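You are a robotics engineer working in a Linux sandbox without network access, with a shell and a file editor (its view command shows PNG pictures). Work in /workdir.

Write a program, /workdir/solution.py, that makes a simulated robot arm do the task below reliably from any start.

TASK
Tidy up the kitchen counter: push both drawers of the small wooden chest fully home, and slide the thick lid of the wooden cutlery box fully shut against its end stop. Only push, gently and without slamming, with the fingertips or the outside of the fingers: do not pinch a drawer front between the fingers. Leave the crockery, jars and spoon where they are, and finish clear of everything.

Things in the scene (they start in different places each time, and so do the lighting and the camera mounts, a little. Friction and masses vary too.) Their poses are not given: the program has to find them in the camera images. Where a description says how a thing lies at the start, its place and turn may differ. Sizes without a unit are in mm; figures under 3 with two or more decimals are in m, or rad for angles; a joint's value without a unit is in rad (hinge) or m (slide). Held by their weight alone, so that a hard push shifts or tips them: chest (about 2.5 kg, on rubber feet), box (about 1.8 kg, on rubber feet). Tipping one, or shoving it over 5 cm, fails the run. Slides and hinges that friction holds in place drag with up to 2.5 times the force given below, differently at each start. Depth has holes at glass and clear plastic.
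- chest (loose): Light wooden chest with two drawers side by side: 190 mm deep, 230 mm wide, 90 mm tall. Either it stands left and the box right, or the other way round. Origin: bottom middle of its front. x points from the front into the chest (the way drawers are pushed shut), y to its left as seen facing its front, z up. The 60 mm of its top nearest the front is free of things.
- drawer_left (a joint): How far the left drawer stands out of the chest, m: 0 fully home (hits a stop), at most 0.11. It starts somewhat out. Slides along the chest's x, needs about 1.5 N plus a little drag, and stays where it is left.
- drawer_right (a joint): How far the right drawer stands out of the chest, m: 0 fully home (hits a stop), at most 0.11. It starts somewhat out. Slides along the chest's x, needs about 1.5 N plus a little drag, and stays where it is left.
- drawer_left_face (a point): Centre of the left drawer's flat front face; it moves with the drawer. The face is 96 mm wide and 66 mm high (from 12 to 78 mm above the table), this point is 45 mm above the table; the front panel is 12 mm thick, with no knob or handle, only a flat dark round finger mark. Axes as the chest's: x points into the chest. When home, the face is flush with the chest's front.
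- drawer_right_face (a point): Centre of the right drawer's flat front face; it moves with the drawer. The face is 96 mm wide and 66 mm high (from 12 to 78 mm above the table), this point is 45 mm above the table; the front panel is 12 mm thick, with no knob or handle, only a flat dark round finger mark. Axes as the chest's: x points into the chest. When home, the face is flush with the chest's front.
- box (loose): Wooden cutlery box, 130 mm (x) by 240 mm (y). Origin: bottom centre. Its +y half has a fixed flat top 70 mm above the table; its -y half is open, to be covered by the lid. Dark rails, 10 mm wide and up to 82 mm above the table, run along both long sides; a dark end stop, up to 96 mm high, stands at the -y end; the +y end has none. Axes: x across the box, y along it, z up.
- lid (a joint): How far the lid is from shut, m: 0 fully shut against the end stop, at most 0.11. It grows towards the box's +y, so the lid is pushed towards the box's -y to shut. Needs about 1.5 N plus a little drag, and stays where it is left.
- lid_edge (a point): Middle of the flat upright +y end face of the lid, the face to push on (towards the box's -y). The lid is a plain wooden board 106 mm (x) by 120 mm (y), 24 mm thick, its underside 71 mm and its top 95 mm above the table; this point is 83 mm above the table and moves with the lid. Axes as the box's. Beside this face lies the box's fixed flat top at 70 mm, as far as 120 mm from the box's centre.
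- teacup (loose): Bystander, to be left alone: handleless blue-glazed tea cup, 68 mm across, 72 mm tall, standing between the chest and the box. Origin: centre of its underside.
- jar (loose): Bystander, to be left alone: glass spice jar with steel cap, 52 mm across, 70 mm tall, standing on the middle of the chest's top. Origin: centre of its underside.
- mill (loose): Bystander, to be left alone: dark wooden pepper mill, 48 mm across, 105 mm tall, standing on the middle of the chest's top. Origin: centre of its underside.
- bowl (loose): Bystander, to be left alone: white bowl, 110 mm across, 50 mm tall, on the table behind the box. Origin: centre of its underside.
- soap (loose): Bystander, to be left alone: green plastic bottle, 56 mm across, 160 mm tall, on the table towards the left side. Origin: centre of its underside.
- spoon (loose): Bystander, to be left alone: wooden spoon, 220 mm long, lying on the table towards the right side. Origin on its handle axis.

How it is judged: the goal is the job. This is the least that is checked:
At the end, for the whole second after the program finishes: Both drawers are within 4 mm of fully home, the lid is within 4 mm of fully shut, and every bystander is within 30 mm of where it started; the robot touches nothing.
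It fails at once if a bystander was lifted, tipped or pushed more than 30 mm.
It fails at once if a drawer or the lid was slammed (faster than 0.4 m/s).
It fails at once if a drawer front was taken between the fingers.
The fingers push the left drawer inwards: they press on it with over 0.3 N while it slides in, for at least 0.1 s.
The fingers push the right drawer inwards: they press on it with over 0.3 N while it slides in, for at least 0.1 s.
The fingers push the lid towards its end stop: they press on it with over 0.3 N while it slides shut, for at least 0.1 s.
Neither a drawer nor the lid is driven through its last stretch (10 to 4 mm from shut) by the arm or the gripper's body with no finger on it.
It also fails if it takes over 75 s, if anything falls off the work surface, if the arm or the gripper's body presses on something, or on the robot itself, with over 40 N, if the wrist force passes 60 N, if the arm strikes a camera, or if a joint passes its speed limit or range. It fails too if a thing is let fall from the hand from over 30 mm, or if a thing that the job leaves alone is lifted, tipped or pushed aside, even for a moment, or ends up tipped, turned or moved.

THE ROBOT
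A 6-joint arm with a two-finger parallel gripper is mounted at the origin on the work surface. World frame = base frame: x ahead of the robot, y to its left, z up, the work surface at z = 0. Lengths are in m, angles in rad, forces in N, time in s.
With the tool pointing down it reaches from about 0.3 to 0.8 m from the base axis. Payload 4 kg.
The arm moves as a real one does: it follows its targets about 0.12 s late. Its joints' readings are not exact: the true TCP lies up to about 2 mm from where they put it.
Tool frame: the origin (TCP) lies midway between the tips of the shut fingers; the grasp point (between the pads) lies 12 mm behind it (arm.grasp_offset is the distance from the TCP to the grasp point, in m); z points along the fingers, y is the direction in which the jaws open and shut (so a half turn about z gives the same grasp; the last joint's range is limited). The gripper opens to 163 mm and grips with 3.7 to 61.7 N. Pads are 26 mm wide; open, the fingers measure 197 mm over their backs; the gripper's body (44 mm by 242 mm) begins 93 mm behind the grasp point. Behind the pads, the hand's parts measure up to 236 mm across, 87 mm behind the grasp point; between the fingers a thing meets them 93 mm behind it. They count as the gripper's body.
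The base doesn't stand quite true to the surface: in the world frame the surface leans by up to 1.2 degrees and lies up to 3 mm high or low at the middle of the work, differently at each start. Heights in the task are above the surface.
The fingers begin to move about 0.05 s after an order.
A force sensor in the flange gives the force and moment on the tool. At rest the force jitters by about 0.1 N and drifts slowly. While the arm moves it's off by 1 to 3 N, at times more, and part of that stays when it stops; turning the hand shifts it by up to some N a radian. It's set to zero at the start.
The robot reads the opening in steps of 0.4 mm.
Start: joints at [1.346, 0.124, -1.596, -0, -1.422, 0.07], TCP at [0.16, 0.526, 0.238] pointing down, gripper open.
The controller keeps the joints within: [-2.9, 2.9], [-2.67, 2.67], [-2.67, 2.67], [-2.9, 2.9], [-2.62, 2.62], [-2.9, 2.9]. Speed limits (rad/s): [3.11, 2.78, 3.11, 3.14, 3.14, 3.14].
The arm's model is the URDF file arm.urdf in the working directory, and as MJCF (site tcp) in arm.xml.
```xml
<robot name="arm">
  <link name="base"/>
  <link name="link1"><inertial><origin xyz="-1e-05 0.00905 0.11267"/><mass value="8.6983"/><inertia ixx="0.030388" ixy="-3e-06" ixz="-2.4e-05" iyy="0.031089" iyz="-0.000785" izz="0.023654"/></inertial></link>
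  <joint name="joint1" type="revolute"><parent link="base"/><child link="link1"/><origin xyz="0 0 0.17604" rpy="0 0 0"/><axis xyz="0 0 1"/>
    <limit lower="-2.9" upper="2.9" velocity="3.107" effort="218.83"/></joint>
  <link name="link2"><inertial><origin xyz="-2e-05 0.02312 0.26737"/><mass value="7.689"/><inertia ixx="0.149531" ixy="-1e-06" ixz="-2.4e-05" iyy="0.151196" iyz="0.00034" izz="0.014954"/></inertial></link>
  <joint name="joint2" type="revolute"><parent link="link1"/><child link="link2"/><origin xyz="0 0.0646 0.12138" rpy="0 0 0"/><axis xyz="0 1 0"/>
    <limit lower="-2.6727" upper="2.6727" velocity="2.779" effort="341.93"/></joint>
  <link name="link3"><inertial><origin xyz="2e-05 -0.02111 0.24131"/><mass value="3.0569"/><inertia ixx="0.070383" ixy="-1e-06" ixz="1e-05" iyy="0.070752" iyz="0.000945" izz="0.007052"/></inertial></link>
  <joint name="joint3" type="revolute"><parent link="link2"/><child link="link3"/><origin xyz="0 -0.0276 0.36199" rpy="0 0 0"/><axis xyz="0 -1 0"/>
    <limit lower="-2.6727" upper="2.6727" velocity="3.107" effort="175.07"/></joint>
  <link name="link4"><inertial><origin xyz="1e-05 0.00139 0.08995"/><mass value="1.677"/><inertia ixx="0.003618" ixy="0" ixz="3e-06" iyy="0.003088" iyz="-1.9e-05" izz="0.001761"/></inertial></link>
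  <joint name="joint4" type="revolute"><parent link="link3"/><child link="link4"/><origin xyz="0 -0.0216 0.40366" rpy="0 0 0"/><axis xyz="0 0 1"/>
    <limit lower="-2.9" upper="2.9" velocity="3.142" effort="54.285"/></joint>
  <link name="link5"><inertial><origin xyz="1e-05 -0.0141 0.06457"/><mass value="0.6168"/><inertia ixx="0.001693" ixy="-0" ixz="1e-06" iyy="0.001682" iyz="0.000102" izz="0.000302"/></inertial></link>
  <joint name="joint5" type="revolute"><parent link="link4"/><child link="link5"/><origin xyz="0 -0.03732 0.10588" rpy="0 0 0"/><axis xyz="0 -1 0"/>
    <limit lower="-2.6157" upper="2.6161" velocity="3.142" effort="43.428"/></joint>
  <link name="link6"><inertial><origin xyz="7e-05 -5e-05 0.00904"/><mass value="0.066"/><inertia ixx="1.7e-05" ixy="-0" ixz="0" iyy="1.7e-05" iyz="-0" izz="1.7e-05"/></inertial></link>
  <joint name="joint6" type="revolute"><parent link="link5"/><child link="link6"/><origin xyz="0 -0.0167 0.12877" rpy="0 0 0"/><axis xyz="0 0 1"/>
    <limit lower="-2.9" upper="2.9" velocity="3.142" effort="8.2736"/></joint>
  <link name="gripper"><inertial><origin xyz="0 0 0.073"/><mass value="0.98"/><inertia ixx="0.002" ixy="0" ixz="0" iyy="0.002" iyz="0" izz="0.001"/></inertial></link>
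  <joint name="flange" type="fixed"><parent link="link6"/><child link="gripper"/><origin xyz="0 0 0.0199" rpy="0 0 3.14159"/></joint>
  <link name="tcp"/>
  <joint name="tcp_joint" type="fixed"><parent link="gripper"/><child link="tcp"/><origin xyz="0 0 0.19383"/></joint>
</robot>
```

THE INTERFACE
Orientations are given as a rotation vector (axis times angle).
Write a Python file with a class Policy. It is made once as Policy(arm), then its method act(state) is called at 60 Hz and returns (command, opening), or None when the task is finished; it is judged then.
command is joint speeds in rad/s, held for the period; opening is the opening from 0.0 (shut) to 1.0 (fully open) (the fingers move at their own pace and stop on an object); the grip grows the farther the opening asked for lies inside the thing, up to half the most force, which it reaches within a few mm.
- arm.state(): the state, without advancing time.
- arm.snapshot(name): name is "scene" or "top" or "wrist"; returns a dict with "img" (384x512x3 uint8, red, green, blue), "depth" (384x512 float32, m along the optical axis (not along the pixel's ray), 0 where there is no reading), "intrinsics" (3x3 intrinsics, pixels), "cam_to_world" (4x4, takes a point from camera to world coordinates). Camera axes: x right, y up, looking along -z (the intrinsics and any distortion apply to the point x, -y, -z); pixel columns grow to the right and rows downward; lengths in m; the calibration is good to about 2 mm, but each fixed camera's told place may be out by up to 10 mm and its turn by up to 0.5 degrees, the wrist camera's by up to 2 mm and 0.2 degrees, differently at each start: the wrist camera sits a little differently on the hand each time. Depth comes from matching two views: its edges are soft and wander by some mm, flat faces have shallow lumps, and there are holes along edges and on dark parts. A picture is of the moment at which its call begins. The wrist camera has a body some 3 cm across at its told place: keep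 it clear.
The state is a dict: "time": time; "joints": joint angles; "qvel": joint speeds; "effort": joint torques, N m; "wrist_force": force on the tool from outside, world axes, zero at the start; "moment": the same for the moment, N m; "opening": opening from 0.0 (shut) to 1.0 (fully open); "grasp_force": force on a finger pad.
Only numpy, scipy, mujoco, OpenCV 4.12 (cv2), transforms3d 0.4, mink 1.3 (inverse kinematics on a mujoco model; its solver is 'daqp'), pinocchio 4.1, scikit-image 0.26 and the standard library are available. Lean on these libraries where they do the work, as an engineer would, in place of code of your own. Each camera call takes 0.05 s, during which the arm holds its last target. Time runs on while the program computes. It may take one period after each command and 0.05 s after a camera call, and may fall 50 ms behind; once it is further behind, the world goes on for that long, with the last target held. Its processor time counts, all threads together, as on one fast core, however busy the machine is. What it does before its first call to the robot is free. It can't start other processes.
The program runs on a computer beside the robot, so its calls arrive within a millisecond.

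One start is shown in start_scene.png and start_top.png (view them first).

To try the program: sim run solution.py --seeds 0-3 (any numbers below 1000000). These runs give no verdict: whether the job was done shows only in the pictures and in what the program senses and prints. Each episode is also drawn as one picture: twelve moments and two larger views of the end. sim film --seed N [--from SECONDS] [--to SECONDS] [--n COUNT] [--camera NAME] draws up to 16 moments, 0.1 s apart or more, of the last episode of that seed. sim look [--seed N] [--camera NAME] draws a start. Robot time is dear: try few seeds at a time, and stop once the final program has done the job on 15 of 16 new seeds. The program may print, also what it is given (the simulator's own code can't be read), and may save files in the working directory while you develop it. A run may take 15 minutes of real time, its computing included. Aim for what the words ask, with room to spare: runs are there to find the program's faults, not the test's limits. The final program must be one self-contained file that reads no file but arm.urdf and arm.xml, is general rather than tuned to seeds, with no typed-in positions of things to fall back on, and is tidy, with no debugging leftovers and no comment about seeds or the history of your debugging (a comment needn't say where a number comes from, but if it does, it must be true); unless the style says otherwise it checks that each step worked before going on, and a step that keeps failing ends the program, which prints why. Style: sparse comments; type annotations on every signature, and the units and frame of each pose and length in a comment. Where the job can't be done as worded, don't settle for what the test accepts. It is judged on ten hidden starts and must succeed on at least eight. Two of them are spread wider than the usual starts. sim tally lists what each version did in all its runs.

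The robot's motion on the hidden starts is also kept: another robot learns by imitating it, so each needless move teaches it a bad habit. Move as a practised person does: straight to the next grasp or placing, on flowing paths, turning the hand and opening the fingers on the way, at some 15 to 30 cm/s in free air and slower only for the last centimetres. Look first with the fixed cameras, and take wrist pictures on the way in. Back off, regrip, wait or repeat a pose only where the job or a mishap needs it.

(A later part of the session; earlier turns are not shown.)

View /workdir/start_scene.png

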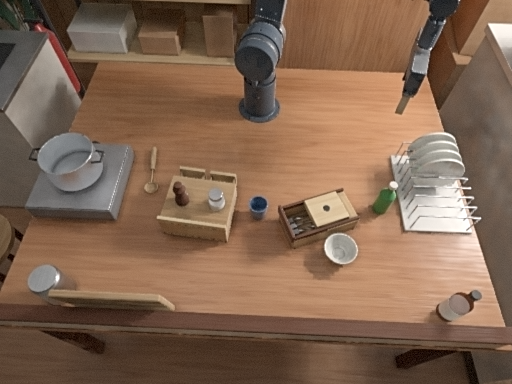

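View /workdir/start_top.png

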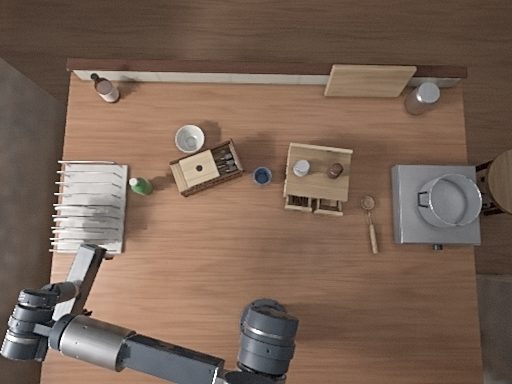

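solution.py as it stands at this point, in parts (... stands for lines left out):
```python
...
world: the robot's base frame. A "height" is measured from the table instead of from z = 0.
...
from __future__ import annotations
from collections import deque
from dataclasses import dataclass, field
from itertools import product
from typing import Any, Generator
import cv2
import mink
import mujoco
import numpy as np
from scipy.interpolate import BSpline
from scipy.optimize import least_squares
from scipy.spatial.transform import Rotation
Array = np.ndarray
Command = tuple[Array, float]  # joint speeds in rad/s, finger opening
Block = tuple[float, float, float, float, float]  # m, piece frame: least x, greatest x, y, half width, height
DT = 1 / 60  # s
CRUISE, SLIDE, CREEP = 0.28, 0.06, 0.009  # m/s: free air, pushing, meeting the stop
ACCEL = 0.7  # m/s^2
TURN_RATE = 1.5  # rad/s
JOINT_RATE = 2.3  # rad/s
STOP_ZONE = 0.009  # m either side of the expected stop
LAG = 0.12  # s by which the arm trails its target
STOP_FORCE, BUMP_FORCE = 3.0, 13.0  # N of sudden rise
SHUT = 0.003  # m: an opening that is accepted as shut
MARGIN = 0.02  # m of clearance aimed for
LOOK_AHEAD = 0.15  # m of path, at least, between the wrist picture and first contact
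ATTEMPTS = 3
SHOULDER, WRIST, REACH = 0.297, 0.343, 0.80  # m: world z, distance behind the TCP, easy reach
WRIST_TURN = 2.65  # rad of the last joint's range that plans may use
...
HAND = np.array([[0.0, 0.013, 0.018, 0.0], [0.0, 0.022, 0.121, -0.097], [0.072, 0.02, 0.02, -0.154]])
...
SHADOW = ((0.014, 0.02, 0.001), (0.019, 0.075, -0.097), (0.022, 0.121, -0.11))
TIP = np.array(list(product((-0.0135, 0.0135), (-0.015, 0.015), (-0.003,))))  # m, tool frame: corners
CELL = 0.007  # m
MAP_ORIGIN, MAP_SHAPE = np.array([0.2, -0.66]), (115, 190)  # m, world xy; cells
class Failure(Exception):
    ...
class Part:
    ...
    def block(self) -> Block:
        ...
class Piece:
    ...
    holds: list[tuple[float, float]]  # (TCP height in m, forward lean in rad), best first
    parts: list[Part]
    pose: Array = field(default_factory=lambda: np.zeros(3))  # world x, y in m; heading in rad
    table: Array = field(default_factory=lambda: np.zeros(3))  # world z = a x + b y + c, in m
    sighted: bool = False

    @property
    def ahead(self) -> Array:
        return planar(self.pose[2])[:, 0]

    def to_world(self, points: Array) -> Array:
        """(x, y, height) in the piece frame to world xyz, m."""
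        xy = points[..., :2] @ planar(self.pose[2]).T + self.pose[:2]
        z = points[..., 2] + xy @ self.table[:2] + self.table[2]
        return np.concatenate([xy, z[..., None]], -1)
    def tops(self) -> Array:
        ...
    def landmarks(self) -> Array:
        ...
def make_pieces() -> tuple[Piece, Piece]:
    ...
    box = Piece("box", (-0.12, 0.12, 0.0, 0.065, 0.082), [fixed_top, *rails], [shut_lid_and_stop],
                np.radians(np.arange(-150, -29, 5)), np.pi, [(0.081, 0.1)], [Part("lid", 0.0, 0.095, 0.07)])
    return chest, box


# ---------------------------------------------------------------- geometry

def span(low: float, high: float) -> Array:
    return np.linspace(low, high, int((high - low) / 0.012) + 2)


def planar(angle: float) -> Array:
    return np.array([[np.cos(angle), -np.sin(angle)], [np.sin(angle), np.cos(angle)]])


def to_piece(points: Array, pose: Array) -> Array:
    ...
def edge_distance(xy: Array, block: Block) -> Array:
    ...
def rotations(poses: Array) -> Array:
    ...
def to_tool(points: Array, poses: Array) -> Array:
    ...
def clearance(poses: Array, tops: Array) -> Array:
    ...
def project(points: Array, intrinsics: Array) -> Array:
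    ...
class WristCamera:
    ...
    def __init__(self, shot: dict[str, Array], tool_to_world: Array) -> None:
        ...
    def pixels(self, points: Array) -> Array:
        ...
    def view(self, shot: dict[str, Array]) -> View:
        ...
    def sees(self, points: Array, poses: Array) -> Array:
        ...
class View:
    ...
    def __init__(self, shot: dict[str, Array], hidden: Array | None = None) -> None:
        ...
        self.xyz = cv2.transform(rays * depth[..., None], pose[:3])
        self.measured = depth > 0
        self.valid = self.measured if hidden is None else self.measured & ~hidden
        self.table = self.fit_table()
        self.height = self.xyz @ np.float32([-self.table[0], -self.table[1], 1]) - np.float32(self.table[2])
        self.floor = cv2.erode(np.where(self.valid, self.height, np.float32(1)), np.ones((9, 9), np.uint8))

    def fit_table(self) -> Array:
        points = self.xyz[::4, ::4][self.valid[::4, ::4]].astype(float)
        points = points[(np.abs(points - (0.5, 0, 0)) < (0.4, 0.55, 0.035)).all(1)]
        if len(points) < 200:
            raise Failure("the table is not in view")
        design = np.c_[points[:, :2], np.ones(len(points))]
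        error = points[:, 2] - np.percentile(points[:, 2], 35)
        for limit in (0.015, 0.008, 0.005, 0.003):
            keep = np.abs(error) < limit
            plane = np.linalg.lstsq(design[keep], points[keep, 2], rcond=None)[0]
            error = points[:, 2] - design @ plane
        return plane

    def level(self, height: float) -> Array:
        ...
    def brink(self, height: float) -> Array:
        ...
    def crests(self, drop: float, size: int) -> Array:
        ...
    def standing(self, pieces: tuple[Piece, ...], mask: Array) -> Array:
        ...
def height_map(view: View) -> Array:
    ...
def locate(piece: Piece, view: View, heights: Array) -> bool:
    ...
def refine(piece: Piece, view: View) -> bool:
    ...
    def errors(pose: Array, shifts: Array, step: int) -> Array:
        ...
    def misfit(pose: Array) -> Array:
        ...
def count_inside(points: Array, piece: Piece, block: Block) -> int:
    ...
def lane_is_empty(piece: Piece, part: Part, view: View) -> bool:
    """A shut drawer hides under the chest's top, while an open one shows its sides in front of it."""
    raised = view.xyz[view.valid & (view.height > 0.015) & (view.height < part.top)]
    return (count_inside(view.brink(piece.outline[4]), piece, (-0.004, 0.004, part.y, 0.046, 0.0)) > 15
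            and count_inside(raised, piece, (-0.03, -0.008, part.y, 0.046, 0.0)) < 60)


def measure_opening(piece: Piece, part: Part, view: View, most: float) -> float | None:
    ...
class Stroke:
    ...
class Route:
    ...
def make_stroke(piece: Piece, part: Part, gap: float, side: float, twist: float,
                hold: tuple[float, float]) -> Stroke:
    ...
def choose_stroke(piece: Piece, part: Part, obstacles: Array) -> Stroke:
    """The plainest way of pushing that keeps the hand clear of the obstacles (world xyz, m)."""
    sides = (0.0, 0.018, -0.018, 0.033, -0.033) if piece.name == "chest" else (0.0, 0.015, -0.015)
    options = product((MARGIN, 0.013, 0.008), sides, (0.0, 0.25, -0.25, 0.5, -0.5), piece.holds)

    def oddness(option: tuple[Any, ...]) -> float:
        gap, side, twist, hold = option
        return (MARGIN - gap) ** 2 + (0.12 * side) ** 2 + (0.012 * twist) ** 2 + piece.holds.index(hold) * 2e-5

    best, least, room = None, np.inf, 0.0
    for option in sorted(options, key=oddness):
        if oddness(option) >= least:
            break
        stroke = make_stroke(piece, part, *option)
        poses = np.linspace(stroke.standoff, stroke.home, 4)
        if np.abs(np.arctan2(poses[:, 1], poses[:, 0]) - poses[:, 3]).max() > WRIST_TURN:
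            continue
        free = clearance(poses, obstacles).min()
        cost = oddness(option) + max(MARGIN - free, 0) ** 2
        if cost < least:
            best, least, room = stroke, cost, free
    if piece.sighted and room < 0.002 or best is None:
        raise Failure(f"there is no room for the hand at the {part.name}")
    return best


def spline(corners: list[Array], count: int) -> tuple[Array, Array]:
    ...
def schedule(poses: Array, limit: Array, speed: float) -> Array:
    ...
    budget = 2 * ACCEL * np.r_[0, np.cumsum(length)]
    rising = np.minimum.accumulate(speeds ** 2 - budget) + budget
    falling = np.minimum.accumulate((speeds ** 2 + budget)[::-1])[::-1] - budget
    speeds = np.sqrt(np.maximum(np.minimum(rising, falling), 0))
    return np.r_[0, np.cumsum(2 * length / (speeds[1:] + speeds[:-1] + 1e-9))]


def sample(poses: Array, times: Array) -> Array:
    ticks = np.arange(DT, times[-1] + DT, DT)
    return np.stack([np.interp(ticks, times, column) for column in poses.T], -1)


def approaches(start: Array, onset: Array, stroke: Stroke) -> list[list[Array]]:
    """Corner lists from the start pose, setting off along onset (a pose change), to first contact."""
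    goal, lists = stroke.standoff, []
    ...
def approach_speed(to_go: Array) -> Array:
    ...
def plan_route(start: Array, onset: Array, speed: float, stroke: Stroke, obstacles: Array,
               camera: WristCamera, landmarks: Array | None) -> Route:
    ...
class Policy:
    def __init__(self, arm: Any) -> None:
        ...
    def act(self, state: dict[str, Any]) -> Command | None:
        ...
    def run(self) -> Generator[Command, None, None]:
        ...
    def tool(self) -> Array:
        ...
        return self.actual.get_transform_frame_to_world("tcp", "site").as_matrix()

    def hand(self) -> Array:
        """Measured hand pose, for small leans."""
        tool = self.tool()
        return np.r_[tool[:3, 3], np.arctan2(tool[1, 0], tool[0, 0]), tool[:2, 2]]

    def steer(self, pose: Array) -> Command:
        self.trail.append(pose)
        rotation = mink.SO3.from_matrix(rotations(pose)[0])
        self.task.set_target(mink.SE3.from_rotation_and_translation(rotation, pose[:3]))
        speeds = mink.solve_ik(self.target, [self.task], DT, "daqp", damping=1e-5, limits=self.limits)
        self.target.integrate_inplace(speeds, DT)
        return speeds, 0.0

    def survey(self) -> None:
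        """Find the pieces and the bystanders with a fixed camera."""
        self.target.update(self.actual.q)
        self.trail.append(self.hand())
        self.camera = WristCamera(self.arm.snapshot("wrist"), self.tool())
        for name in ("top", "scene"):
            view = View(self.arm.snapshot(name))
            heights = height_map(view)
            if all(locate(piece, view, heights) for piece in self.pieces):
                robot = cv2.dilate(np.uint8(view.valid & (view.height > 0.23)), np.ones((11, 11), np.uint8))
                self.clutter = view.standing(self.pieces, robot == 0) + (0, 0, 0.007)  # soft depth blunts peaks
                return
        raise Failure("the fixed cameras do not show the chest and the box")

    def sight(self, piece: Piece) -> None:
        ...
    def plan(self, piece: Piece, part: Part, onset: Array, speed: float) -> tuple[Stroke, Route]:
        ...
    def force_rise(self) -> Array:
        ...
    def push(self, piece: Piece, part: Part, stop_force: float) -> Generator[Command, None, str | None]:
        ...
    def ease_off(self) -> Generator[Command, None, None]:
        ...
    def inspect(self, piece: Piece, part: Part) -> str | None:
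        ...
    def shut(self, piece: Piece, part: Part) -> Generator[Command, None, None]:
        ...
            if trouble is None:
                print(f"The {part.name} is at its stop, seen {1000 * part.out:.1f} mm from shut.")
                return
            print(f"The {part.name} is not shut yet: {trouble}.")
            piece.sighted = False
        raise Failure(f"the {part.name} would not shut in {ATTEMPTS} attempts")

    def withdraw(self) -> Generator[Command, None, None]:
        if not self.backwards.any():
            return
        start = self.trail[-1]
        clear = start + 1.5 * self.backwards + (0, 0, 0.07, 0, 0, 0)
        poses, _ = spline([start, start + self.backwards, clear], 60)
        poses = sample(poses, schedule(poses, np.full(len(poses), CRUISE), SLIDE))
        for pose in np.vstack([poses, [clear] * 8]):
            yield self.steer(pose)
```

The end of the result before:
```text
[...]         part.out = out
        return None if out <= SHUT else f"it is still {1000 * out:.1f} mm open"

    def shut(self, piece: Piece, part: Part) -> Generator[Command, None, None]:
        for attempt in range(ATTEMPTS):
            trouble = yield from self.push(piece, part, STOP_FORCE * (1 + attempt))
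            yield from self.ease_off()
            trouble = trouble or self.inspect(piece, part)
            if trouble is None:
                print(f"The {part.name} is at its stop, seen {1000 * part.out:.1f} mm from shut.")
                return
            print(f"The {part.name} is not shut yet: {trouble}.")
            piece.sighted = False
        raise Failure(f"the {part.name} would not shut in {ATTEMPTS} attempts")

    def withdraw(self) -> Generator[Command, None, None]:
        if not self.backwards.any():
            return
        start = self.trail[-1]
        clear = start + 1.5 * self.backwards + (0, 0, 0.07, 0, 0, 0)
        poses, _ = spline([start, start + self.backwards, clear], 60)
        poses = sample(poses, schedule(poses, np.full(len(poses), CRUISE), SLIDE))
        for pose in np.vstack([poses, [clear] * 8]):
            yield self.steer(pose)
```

```bash
cd /workdir; cat > edit6.py <<'E'
exec(open('edit1.py').read().split('R("0.28')[0])
R("view.xyz[view.valid & (view.height > 0.015)","view.xyz[view.crests(0.008, 3) & (view.height > 0.015)")
R("def span(low: float, high: float) -> Array:\n",'def span(low: float, high: float) -> Array:\n    """Evenly spaced coordinates, m."""\n')
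R("def sample(poses: Array, times: Array) -> Array:\n",'def sample(poses: Array, times: Array) -> Array:\n    """One hand pose per control period."""\n')
R("    def fit_table(self) -> Array:\n",'    def fit_table(self) -> Array:\n        """(a, b, c) of the table\'s plane z = a x + b y + c, world, m."""\n')
R("    def ahead(self) -> Array:\n",'    def ahead(self) -> Array:\n        """The pushing direction, world xy."""\n')
R("    def steer(self, pose: Array) -> Command:\n",'    def steer(self, pose: Array) -> Command:\n        """Joint speeds that bring the arm\'s target to a hand pose in one period, fingers shut."""\n')
R("    def withdraw(self) -> Generator[Command, None, None]:\n",'    def withdraw(self) -> Generator[Command, None, None]:\n        """Back away from the last push and rise 0.07 m."""\n')
R("    if piece.sighted and room < 0.002 or best is None:","    if best is None or (piece.sighted and room < 0.002):")
R("                self.clutter = view.standing(self.pieces, robot == 0) + (0, 0, 0.007)  # soft depth blunts peaks","                blunting = (0, 0, 0.007)  # m, world: soft depth lowers narrow tops\n                self.clutter = view.standing(self.pieces, robot == 0) + blunting")
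open('solution.py','w').write(s)
E
python edit6.py; cat > v.py <<'E'
import pickle,glob,numpy as np,solution as S
class Arm:
    def __init__(s,d):s.d=d
    def snapshot(s,n):return s.d[n]
for f in sorted(glob.glob('data/r_*')):
    log,shots,strokes=pickle.load(open(f,'rb'))
    if len(shots)!=8:continue
    P=S.Policy(Arm(dict(top=shots[1][2],wrist=shots[0][2])));P.actual.update(log[0][0]['joints']);P.survey();p=P.pieces[0];k=4 if strokes[0][1]=='lid' else 2;o=[]
    S.refine(p,P.camera.view(shots[k][2]))
    for j,q in((1,0),(2,1),(1,1)):
        v=P.camera.view(shots[k+j][2]);S.refine(p,v);y=p.parts[q].y
        o.append((S.count_inside(v.brink(.09),p,(-.004,.004,y,.046,0)),S.count_inside(v.xyz[v.crests(.008,3)&(v.height>.015)&(v.height<.078)],p,(-.03,-.008,y,.046,0))))
    print('shut',o[:2],'open',o[2])
E
python v.py; sed -n 312,425p solution.py; sim run solution.py --seeds 100-103
```

```text
shut [(116, 0), (120, 0)] open (132, 5420)
shut [(125, 0), (132, 0)] open (142, 5332)
shut [(126, 0), (121, 0)] open (129, 5298)
shut [(120, 0), (124, 0)] open (130, 5356)
shut [(175, 0), (120, 0)] open (281, 5774)
shut [(157, 0), (120, 0)] open (275, 5452)
shut [(113, 0), (129, 0)] open (127, 5395)
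shut [(122, 0), (121, 0)] open (130, 5421)
shut [(123, 0), (126, 0)] open (139, 4773)
shut [(126, 0), (136, 0)] open (129, 5294)
shut [(125, 0), (120, 0)] open (130, 5314)
shut [(122, 0), (125, 0)] open (127, 5186)
    """Fit the edges of the piece's flat tops to the brinks in a wrist picture."""
    groups = []
    for height in sorted({block[4] for block in piece.rim}):
        points = view.brink(height).astype(float)
        points = points[edge_distance(to_piece(points, piece.pose), piece.outline) < 0.04]
        groups.append((points[::2], [block for block in piece.rim if block[4] == height]))

    def errors(pose: Array, shifts: Array, step: int) -> Array:
        return np.concatenate([
            np.min([edge_distance(to_piece(points[::step], pose) - shifts, block) for block in blocks], axis=0)
            for points, blocks in groups], -1)

    def misfit(pose: Array) -> Array:
        return np.r_[errors(pose, np.zeros(2), 1), (pose - piece.pose) * (0.1, 0.1, 0.02)]

    shifts = np.array(list(product(np.linspace(-0.04, 0.04, 21), repeat=2)))  # m, piece frame
    turned = piece.pose + np.linspace(-0.12, 0.12, 5)[:, None] * (0, 0, 1)
    step = sum(len(points) for points, _ in groups) // 120 + 1
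    scores = [np.minimum(np.abs(errors(pose, shifts[:, None], step)), 0.006).sum(1) for pose in turned]
    turn, shift = np.unravel_index(np.argmin(scores), np.shape(scores))
    pose = turned[turn] + np.r_[planar(turned[turn, 2]) @ shifts[shift], 0]
    pose = least_squares(misfit, pose, loss="cauchy", f_scale=0.002, x_scale=(1, 1, 10), max_nfev=20).x
    x, y = to_piece(np.vstack([points for points, _ in groups]), pose).T
    on_end = np.abs(x - piece.outline[0]) < 0.003
    on_side = np.abs(np.abs(y) - piece.outline[3]) < 0.004
    if on_end.sum() < 20 or on_side.sum() < 10:
        return False
    piece.pose, piece.table = pose, view.table
    return True


def count_inside(points: Array, piece: Piece, block: Block) -> int:
    """How many world points (m) lie within the block's outline."""
    return int((edge_distance(to_piece(points, piece.pose), block) < 0).sum())


def lane_is_empty(piece: Piece, part: Part, view: View) -> bool:
    """A shut drawer hides under the chest's top, while an open one shows its sides in front of it."""
    raised = view.xyz[view.crests(0.008, 3) & (view.height > 0.015) & (view.height < part.top)]
    return (count_inside(view.brink(piece.outline[4]), piece, (-0.004, 0.004, part.y, 0.046, 0.0)) > 15
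            and count_inside(raised, piece, (-0.03, -0.008, part.y, 0.046, 0.0)) < 60)


def measure_opening(piece: Piece, part: Part, view: View, most: float) -> float | None:
    """How far the part stands out in a wrist picture, up to most, in m; None if its face is out of sight."""
    x, y = to_piece(view.xyz[view.level(part.top) > 0], piece.pose).T
    x = x[(np.abs(y - part.y) < 0.044) & (x > -most) & (x < 0.03)]
    if len(x) < 40:
        return 0.0 if part.top < piece.outline[4] and lane_is_empty(piece, part, view) else None
    x.sort()
    behind = np.searchsorted(x, x + 0.01) - np.arange(len(x))
    dense = x[np.argmax(behind > 0.5 * behind.max())]
    front = float(np.percentile(x[(x >= dense) & (x < dense + 0.013)], 4))
    face = (front - 0.003, front + 0.003, part.y, 0.044, part.top)
    if front < -0.01 and count_inside(view.brink(part.top), piece, face) < 6:
        return None
    return max(-front, 0.0)


# ---------------------------------------------------------------- planning

@dataclass
class Stroke:
    """A straight push, as hand poses."""
    standoff: Array
    touch: Array
    home: Array
    ahead: Array  # change of hand pose per m of push


@dataclass
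class Route:
    poses: Array  # hand poses, one per control period
    look: int | None = None  # the period in which to take a wrist picture


def make_stroke(piece: Piece, part: Part, gap: float, side: float, twist: float,
                hold: tuple[float, float]) -> Stroke:
    """gap: m before the face; side: m left of its middle; twist: rad about the vertical."""
    height, tilt = hold
    face, behind = piece.to_world(np.array([[0.0, part.y + side, height], [-1.0, part.y + side, height]]))
    ahead = np.r_[face - behind, 0, 0, 0]
    lean = tilt * piece.ahead
    for x in (0.0, -part.out - gap):  # far from the base, lean outwards to spare the elbow
        wrist = face[:2] + x * piece.ahead - WRIST * lean
        radius = np.linalg.norm(wrist)
        lean = lean + wrist / radius * max(np.hypot(radius, 0.17 + WRIST - SHOULDER) - REACH, 0) / WRIST
    home = np.r_[face, piece.pose[2] + piece.hand_turn + twist, lean]
    home -= ahead * (TIP @ rotations(home)[0].T @ ahead[:3]).max()
    return Stroke(home - (part.out + gap) * ahead, home - part.out * ahead, home, ahead)


def choose_stroke(piece: Piece, part: Part, obstacles: Array) -> Stroke:
    """The plainest way of pushing that keeps the hand clear of the obstacles (world xyz, m)."""
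    sides = (0.0, 0.018, -0.018, 0.033, -0.033) if piece.name == "chest" else (0.0, 0.015, -0.015)
    options = product((MARGIN, 0.013, 0.008), sides, (0.0, 0.25, -0.25, 0.5, -0.5), piece.holds)

    def oddness(option: tuple[Any, ...]) -> float:
        gap, side, twist, hold = option
        return (MARGIN - gap) ** 2 + (0.12 * side) ** 2 + (0.012 * twist) ** 2 + piece.holds.index(hold) * 2e-5

    best, least, room = None, np.inf, 0.0
    for option in sorted(options, key=oddness):
        if oddness(option) >= least:
            break
        stroke = make_stroke(piece, part, *option)
        poses = np.linspace(stroke.standoff, stroke.home, 4)
        if np.abs(np.arctan2(poses[:, 1], poses[:, 0]) - poses[:, 3]).max() > WRIST_TURN:
            continue
        free = clearance(poses, obstacles).min()
        cost = oddness(option) + max(MARGIN - free, 0) ** 2
        if cost < least:
            best, least, room = stroke, cost, free
    if best is None or (piece.sighted and room < 0.002):
seed 100: ran (13.65 s, 0.08 s of it while the program computed)
  peaks (forces smoothed over 0.04 s; joint_speed as a share of its limit): {'wrist_N': 11.55, 'joint_speed': 0.57}
  printed:
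    The left drawer is at its stop, seen 0.0 mm from shut.
    The right drawer is at its stop, seen 0.0 mm from shut.
    The lid is at its stop, seen 0.9 mm from shut.
    Done: both drawers and the lid are shut.
seed 101: ran (14.94 s, 0.07 s of it while the program computed)
  peaks (forces smoothed over 0.04 s; joint_speed as a share of its limit): {'wrist_N': 12.75, 'joint_speed': 0.29}
  printed:
    The lid is at its stop, seen 0.0 mm from shut.
    The left drawer is at its stop, seen 0.0 mm from shut.
    The right drawer is at its stop, seen 0.0 mm from shut.
    Done: both drawers and the lid are shut.
seed 102: ran (12.32 s, 0.07 s of it while the program computed)
  peaks (forces smoothed over 0.04 s; joint_speed as a share of its limit): {'wrist_N': 14.59, 'joint_speed': 0.52}
  printed:
    The left drawer is at its stop, seen 0.0 mm from shut.
    The right drawer is at its stop, seen 0.0 mm from shut.
    The lid is at its stop, seen 0.0 mm from shut.
    Done: both drawers and the lid are shut.
seed 103: ran (13.91 s, 0.07 s of it while the program computed)
  peaks (forces smoothed over 0.04 s; joint_speed as a share of its limit): {'wrist_N': 11.51, 'joint_speed': 0.24}
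  printed:
    The lid is at its stop, seen 0.4 mm from shut.
    The left drawer is at its stop, seen 0.0 mm from shut.
    The right drawer is at its stop, seen 0.0 mm from shut.
    Done: both drawers and the lid are shut.
seed 100 drawn, picture: /workdir/pics/film_32_100.png
seed 101 drawn, picture: /workdir/pics/film_32_101.png
seed 102 drawn, picture: /workdir/pics/film_32_102.png
seed 103 drawn, picture: /workdir/pics/film_32_103.png
4 run
```

View /workdir/pics/film_32_100.png

View /workdir/pics/film_32_101.png

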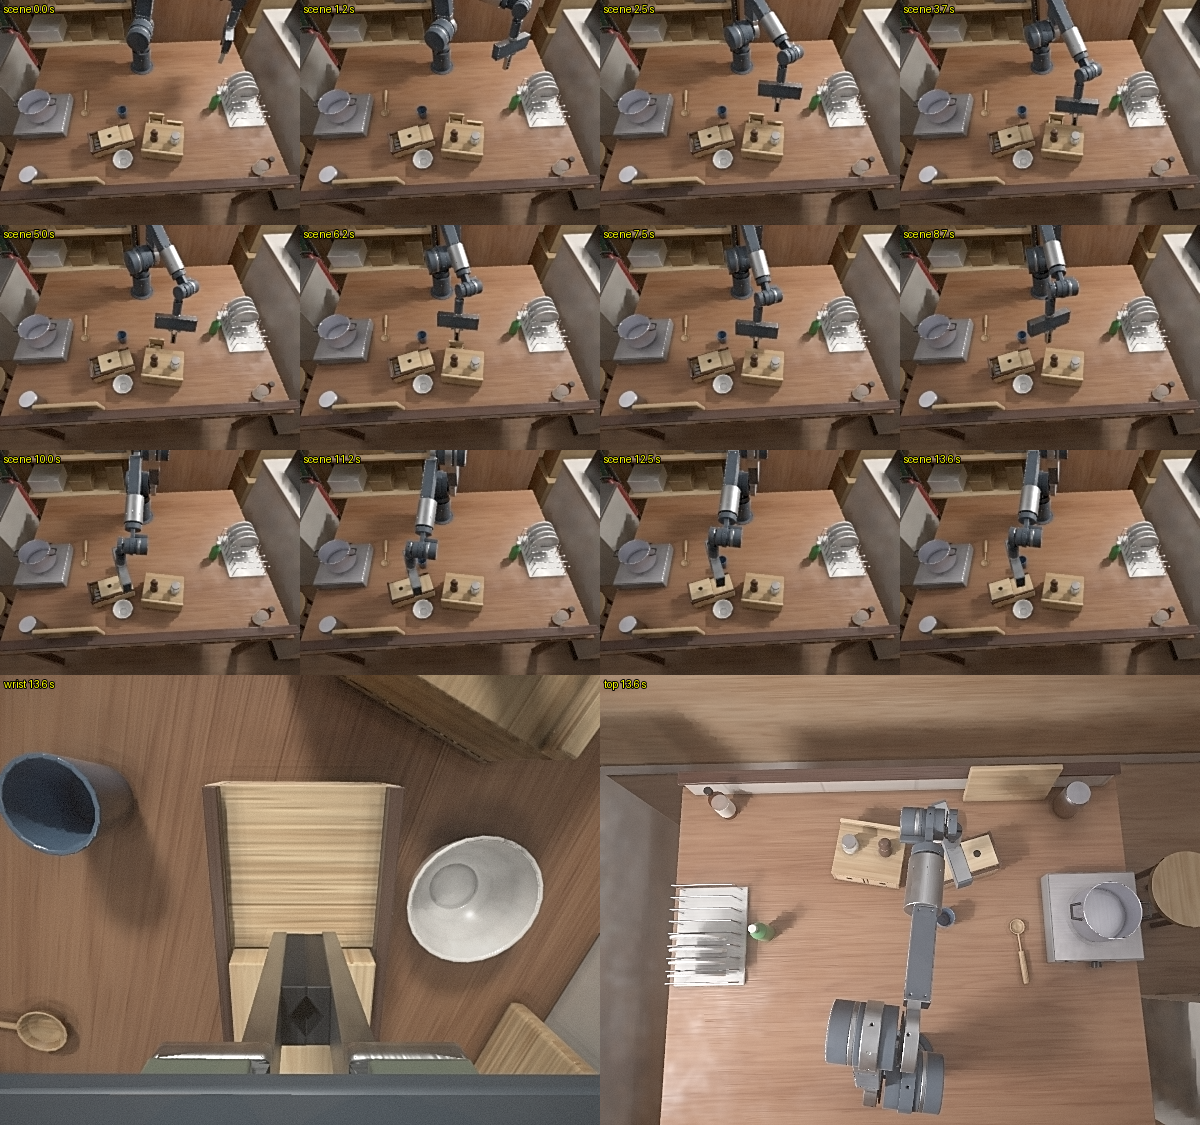

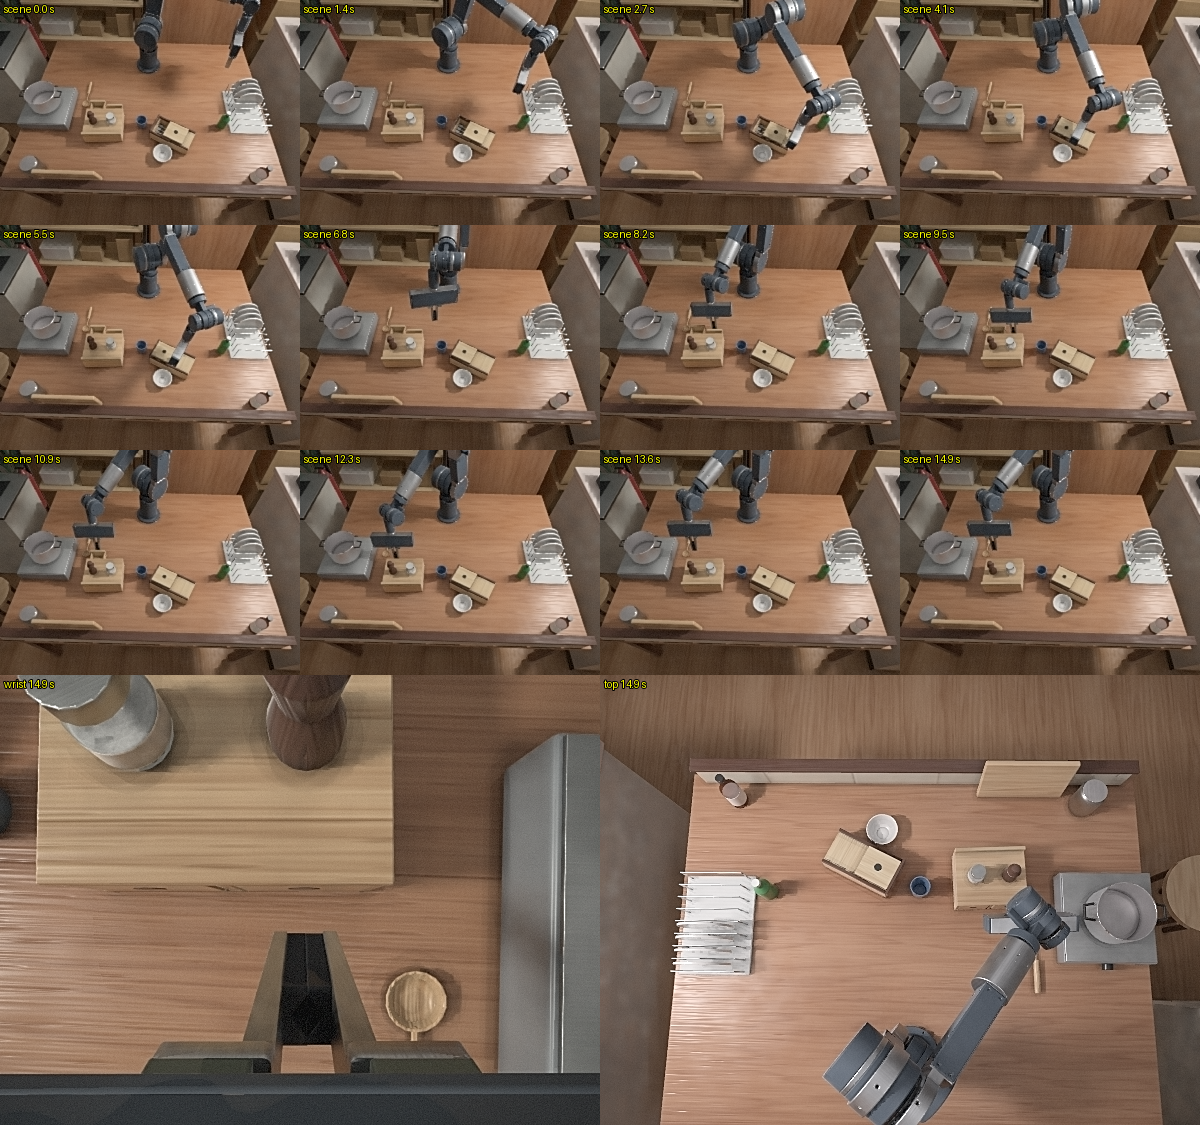

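```bash
cd /workdir; for r in 104-107 108-111 112-115; do sim run solution.py --seeds $r | grep -v -e drawn -e printed; done; python - <<'E'
import cv2,glob,numpy as np
f=[sorted(glob.glob(f'pics/film_*_{s}.png'))[-1] for s in range(100,116)];t=[]
for s,p in zip(range(100,116),f):
    i=cv2.imread(p);a=np.hstack([cv2.resize(i[y+70:y+190,x+60:x+250],None,fx=2,fy=2,interpolation=cv2.INTER_CUBIC) for y,x in((0,0),(450,900))]);cv2.putText(a,str(s),(5,230),0,.7,(255,255,255),2);t.append(a)
cv2.imwrite('o1.png',np.vstack([np.hstack(t[i:i+2]) for i in range(0,16,2)]))
E
```

View /workdir/o1.png

```text
seed 104: ran (13.51 s, 0.07 s of it while the program computed)
  peaks (forces smoothed over 0.04 s; joint_speed as a share of its limit): {'wrist_N': 9.6, 'joint_speed': 0.56}
    The left drawer is at its stop, seen 0.0 mm from shut.
    The right drawer is at its stop, seen 0.0 mm from shut.
    The lid is at its stop, seen 0.5 mm from shut.
    Done: both drawers and the lid are shut.
seed 105: ran (12.72 s, 0.09 s of it while the program computed)
  peaks (forces smoothed over 0.04 s; joint_speed as a share of its limit): {'wrist_N': 12.0, 'joint_speed': 0.57}
    The left drawer is at its stop, seen 0.0 mm from shut.
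    The right drawer is at its stop, seen 0.0 mm from shut.
    The lid is at its stop, seen 0.2 mm from shut.
    Done: both drawers and the lid are shut.
seed 106: ran (12.87 s, 0.08 s of it while the program computed)
  peaks (forces smoothed over 0.04 s; joint_speed as a share of its limit): {'wrist_N': 10.54, 'joint_speed': 0.29}
    The lid is at its stop, seen 0.9 mm from shut.
    The left drawer is at its stop, seen 0.0 mm from shut.
    The right drawer is at its stop, seen 0.0 mm from shut.
    Done: both drawers and the lid are shut.
seed 107: ran (13.27 s, 0.07 s of it while the program computed)
  peaks (forces smoothed over 0.04 s; joint_speed as a share of its limit): {'wrist_N': 10.32, 'joint_speed': 0.59}
    The left drawer is at its stop, seen 0.0 mm from shut.
    The right drawer is at its stop, seen 0.0 mm from shut.
    The lid is at its stop, seen 0.2 mm from shut.
    Done: both drawers and the lid are shut.
4 run
seed 108: ran (14.02 s, 0.07 s of it while the program computed)
  peaks (forces smoothed over 0.04 s; joint_speed as a share of its limit): {'wrist_N': 10.84, 'joint_speed': 0.56}
    The left drawer is at its stop, seen 0.0 mm from shut.
    The right drawer is at its stop, seen 0.0 mm from shut.
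    The lid is at its stop, seen 0.7 mm from shut.
    Done: both drawers and the lid are shut.
seed 109: ran (14.98 s, 0.08 s of it while the program computed)
  peaks (forces smoothed over 0.04 s; joint_speed as a share of its limit): {'wrist_N': 9.95, 'joint_speed': 0.38}
    The lid is at its stop, seen 0.7 mm from shut.
    The left drawer is at its stop, seen 0.0 mm from shut.
    The right drawer is at its stop, seen 0.0 mm from shut.
    Done: both drawers and the lid are shut.
seed 110: ran (13.84 s, 0.09 s of it while the program computed)
  peaks (forces smoothed over 0.04 s; joint_speed as a share of its limit): {'wrist_N': 10.07, 'joint_speed': 0.38}
    The lid is at its stop, seen 0.6 mm from shut.
    The left drawer is at its stop, seen 0.0 mm from shut.
    The right drawer is at its stop, seen 0.0 mm from shut.
    Done: both drawers and the lid are shut.
seed 111: ran (13.32 s, 0.09 s of it while the program computed)
  peaks (forces smoothed over 0.04 s; joint_speed as a share of its limit): {'wrist_N': 9.1, 'joint_speed': 0.55}
    The left drawer is at its stop, seen 0.0 mm from shut.
    The right drawer is at its stop, seen 0.0 mm from shut.
    The lid is at its stop, seen 1.6 mm from shut.
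    Done: both drawers and the lid are shut.
4 run
seed 112: ran (13.32 s, 0.08 s of it while the program computed)
  peaks (forces smoothed over 0.04 s; joint_speed as a share of its limit): {'wrist_N': 13.49, 'joint_speed': 0.68}
    The left drawer is at its stop, seen 0.0 mm from shut.
    The right drawer is at its stop, seen 0.0 mm from shut.
    The lid is at its stop, seen 0.3 mm from shut.
    Done: both drawers and the lid are shut.
seed 113: ran (12.87 s, 0.07 s of it while the program computed)
  peaks (forces smoothed over 0.04 s; joint_speed as a share of its limit): {'wrist_N': 15.71, 'joint_speed': 0.63}
    The left drawer is at its stop, seen 0.0 mm from shut.
    The right drawer is at its stop, seen 0.0 mm from shut.
    The lid is at its stop, seen 1.1 mm from shut.
    Done: both drawers and the lid are shut.
seed 114: ran (12.25 s, 0.07 s of it while the program computed)
  peaks (forces smoothed over 0.04 s; joint_speed as a share of its limit): {'wrist_N': 17.22, 'joint_speed': 0.3}
    The lid is at its stop, seen 1.2 mm from shut.
    The left drawer is at its stop, seen 0.0 mm from shut.
    The right drawer is at its stop, seen 0.0 mm from shut.
    Done: both drawers and the lid are shut.
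seed 115: ran (12.24 s, 0.07 s of it while the program computed)
  peaks (forces smoothed over 0.04 s; joint_speed as a share of its limit): {'wrist_N': 8.86, 'joint_speed': 0.32}
    The lid is at its stop, seen 0.5 mm from shut.
    The left drawer is at its stop, seen 0.0 mm from shut.
    The right drawer is at its stop, seen 0.0 mm from shut.
    Done: both drawers and the lid are shut.
4 run
```

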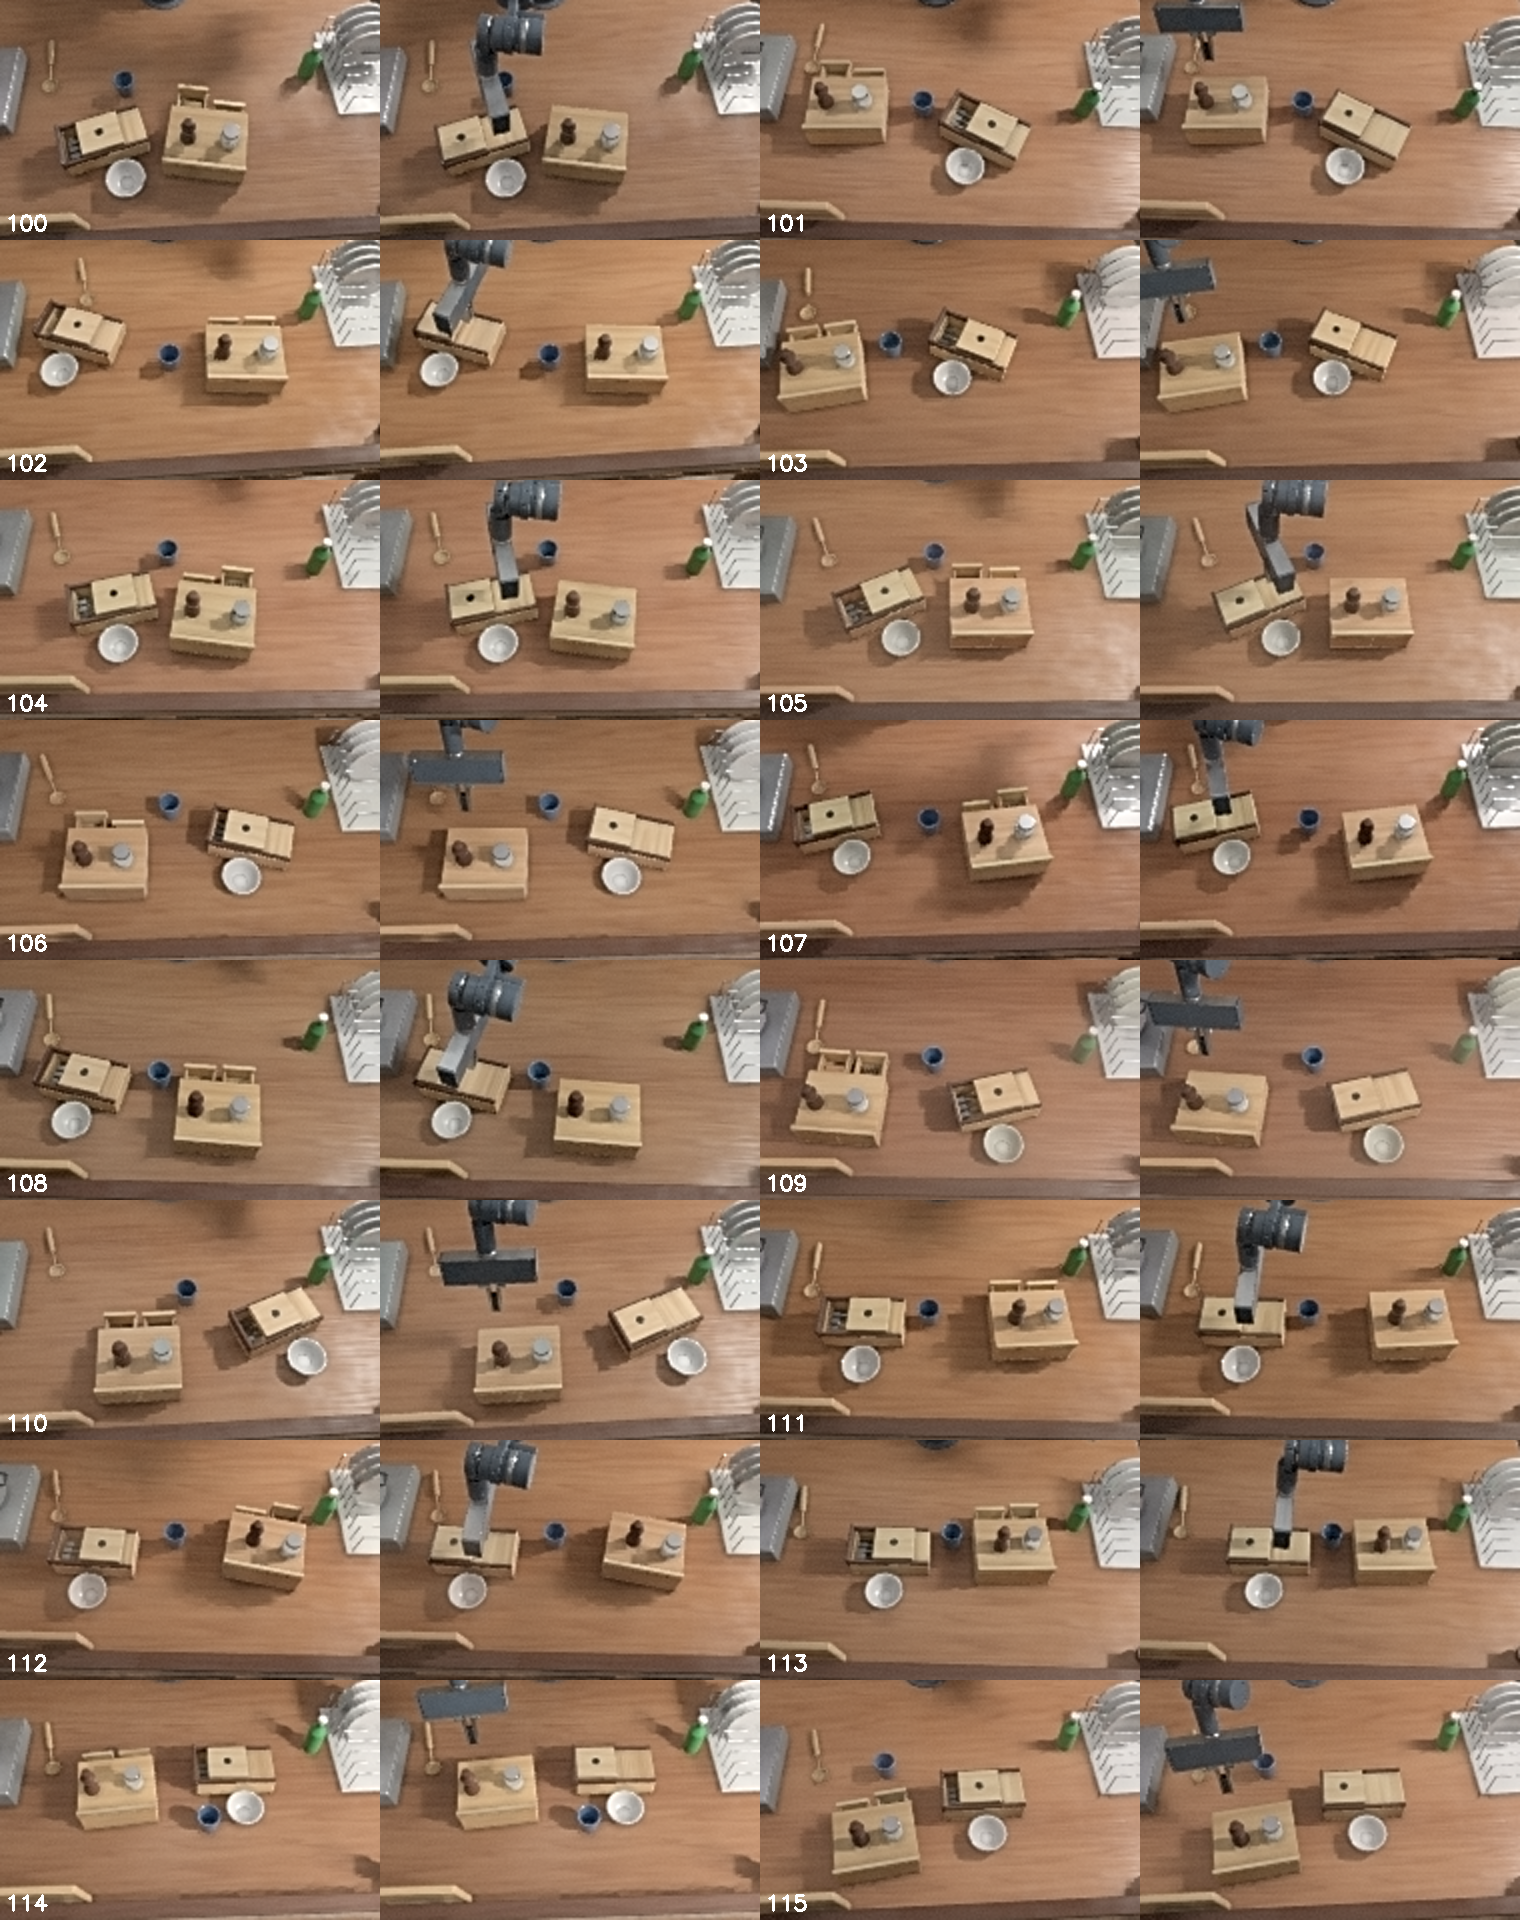

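```bash
cd /workdir; mkdir -p scratch; mv an.py coarse.py dev.py edit*.py exp1.py fault.py grab.py off.py paths.py stress.py v.py o1.png o2.png data scratch/; rm -rf __pycache__; ls; sim tally
```

```text
arm.urdf
arm.xml
pics
scratch
solution.py
start_scene.png
start_top.png
version 1, grab.py: 8 runs, on seeds 0-7; peak wrist force 0 N, highest fall 0 mm, largest shift of a thing to be left alone 0 mm
version 2, exp1.py: 2 runs, on seeds 0-1; peak wrist force 2 N, highest fall 0 mm, largest shift of a thing to be left alone 0 mm
version 3, dev.py: 3 runs, on seeds 0-1,41; peak wrist force 18 N, highest fall 0 mm, largest shift of a thing to be left alone 0 mm
version 4, dev.py: 14 runs, on seeds 0-6,22,24,34,41,45; peak wrist force 22 N, highest fall 0 mm, largest shift of a thing to be left alone 0 mm
version 5, fault.py: 1 runs, on seeds 7; peak wrist force 14 N, highest fall 0 mm, largest shift of a thing to be left alone 0 mm
version 6, solution.py as it stands: 16 runs, on seeds 100-115; peak wrist force 17 N, highest fall 0 mm, largest shift of a thing to be left alone 0 mm
```

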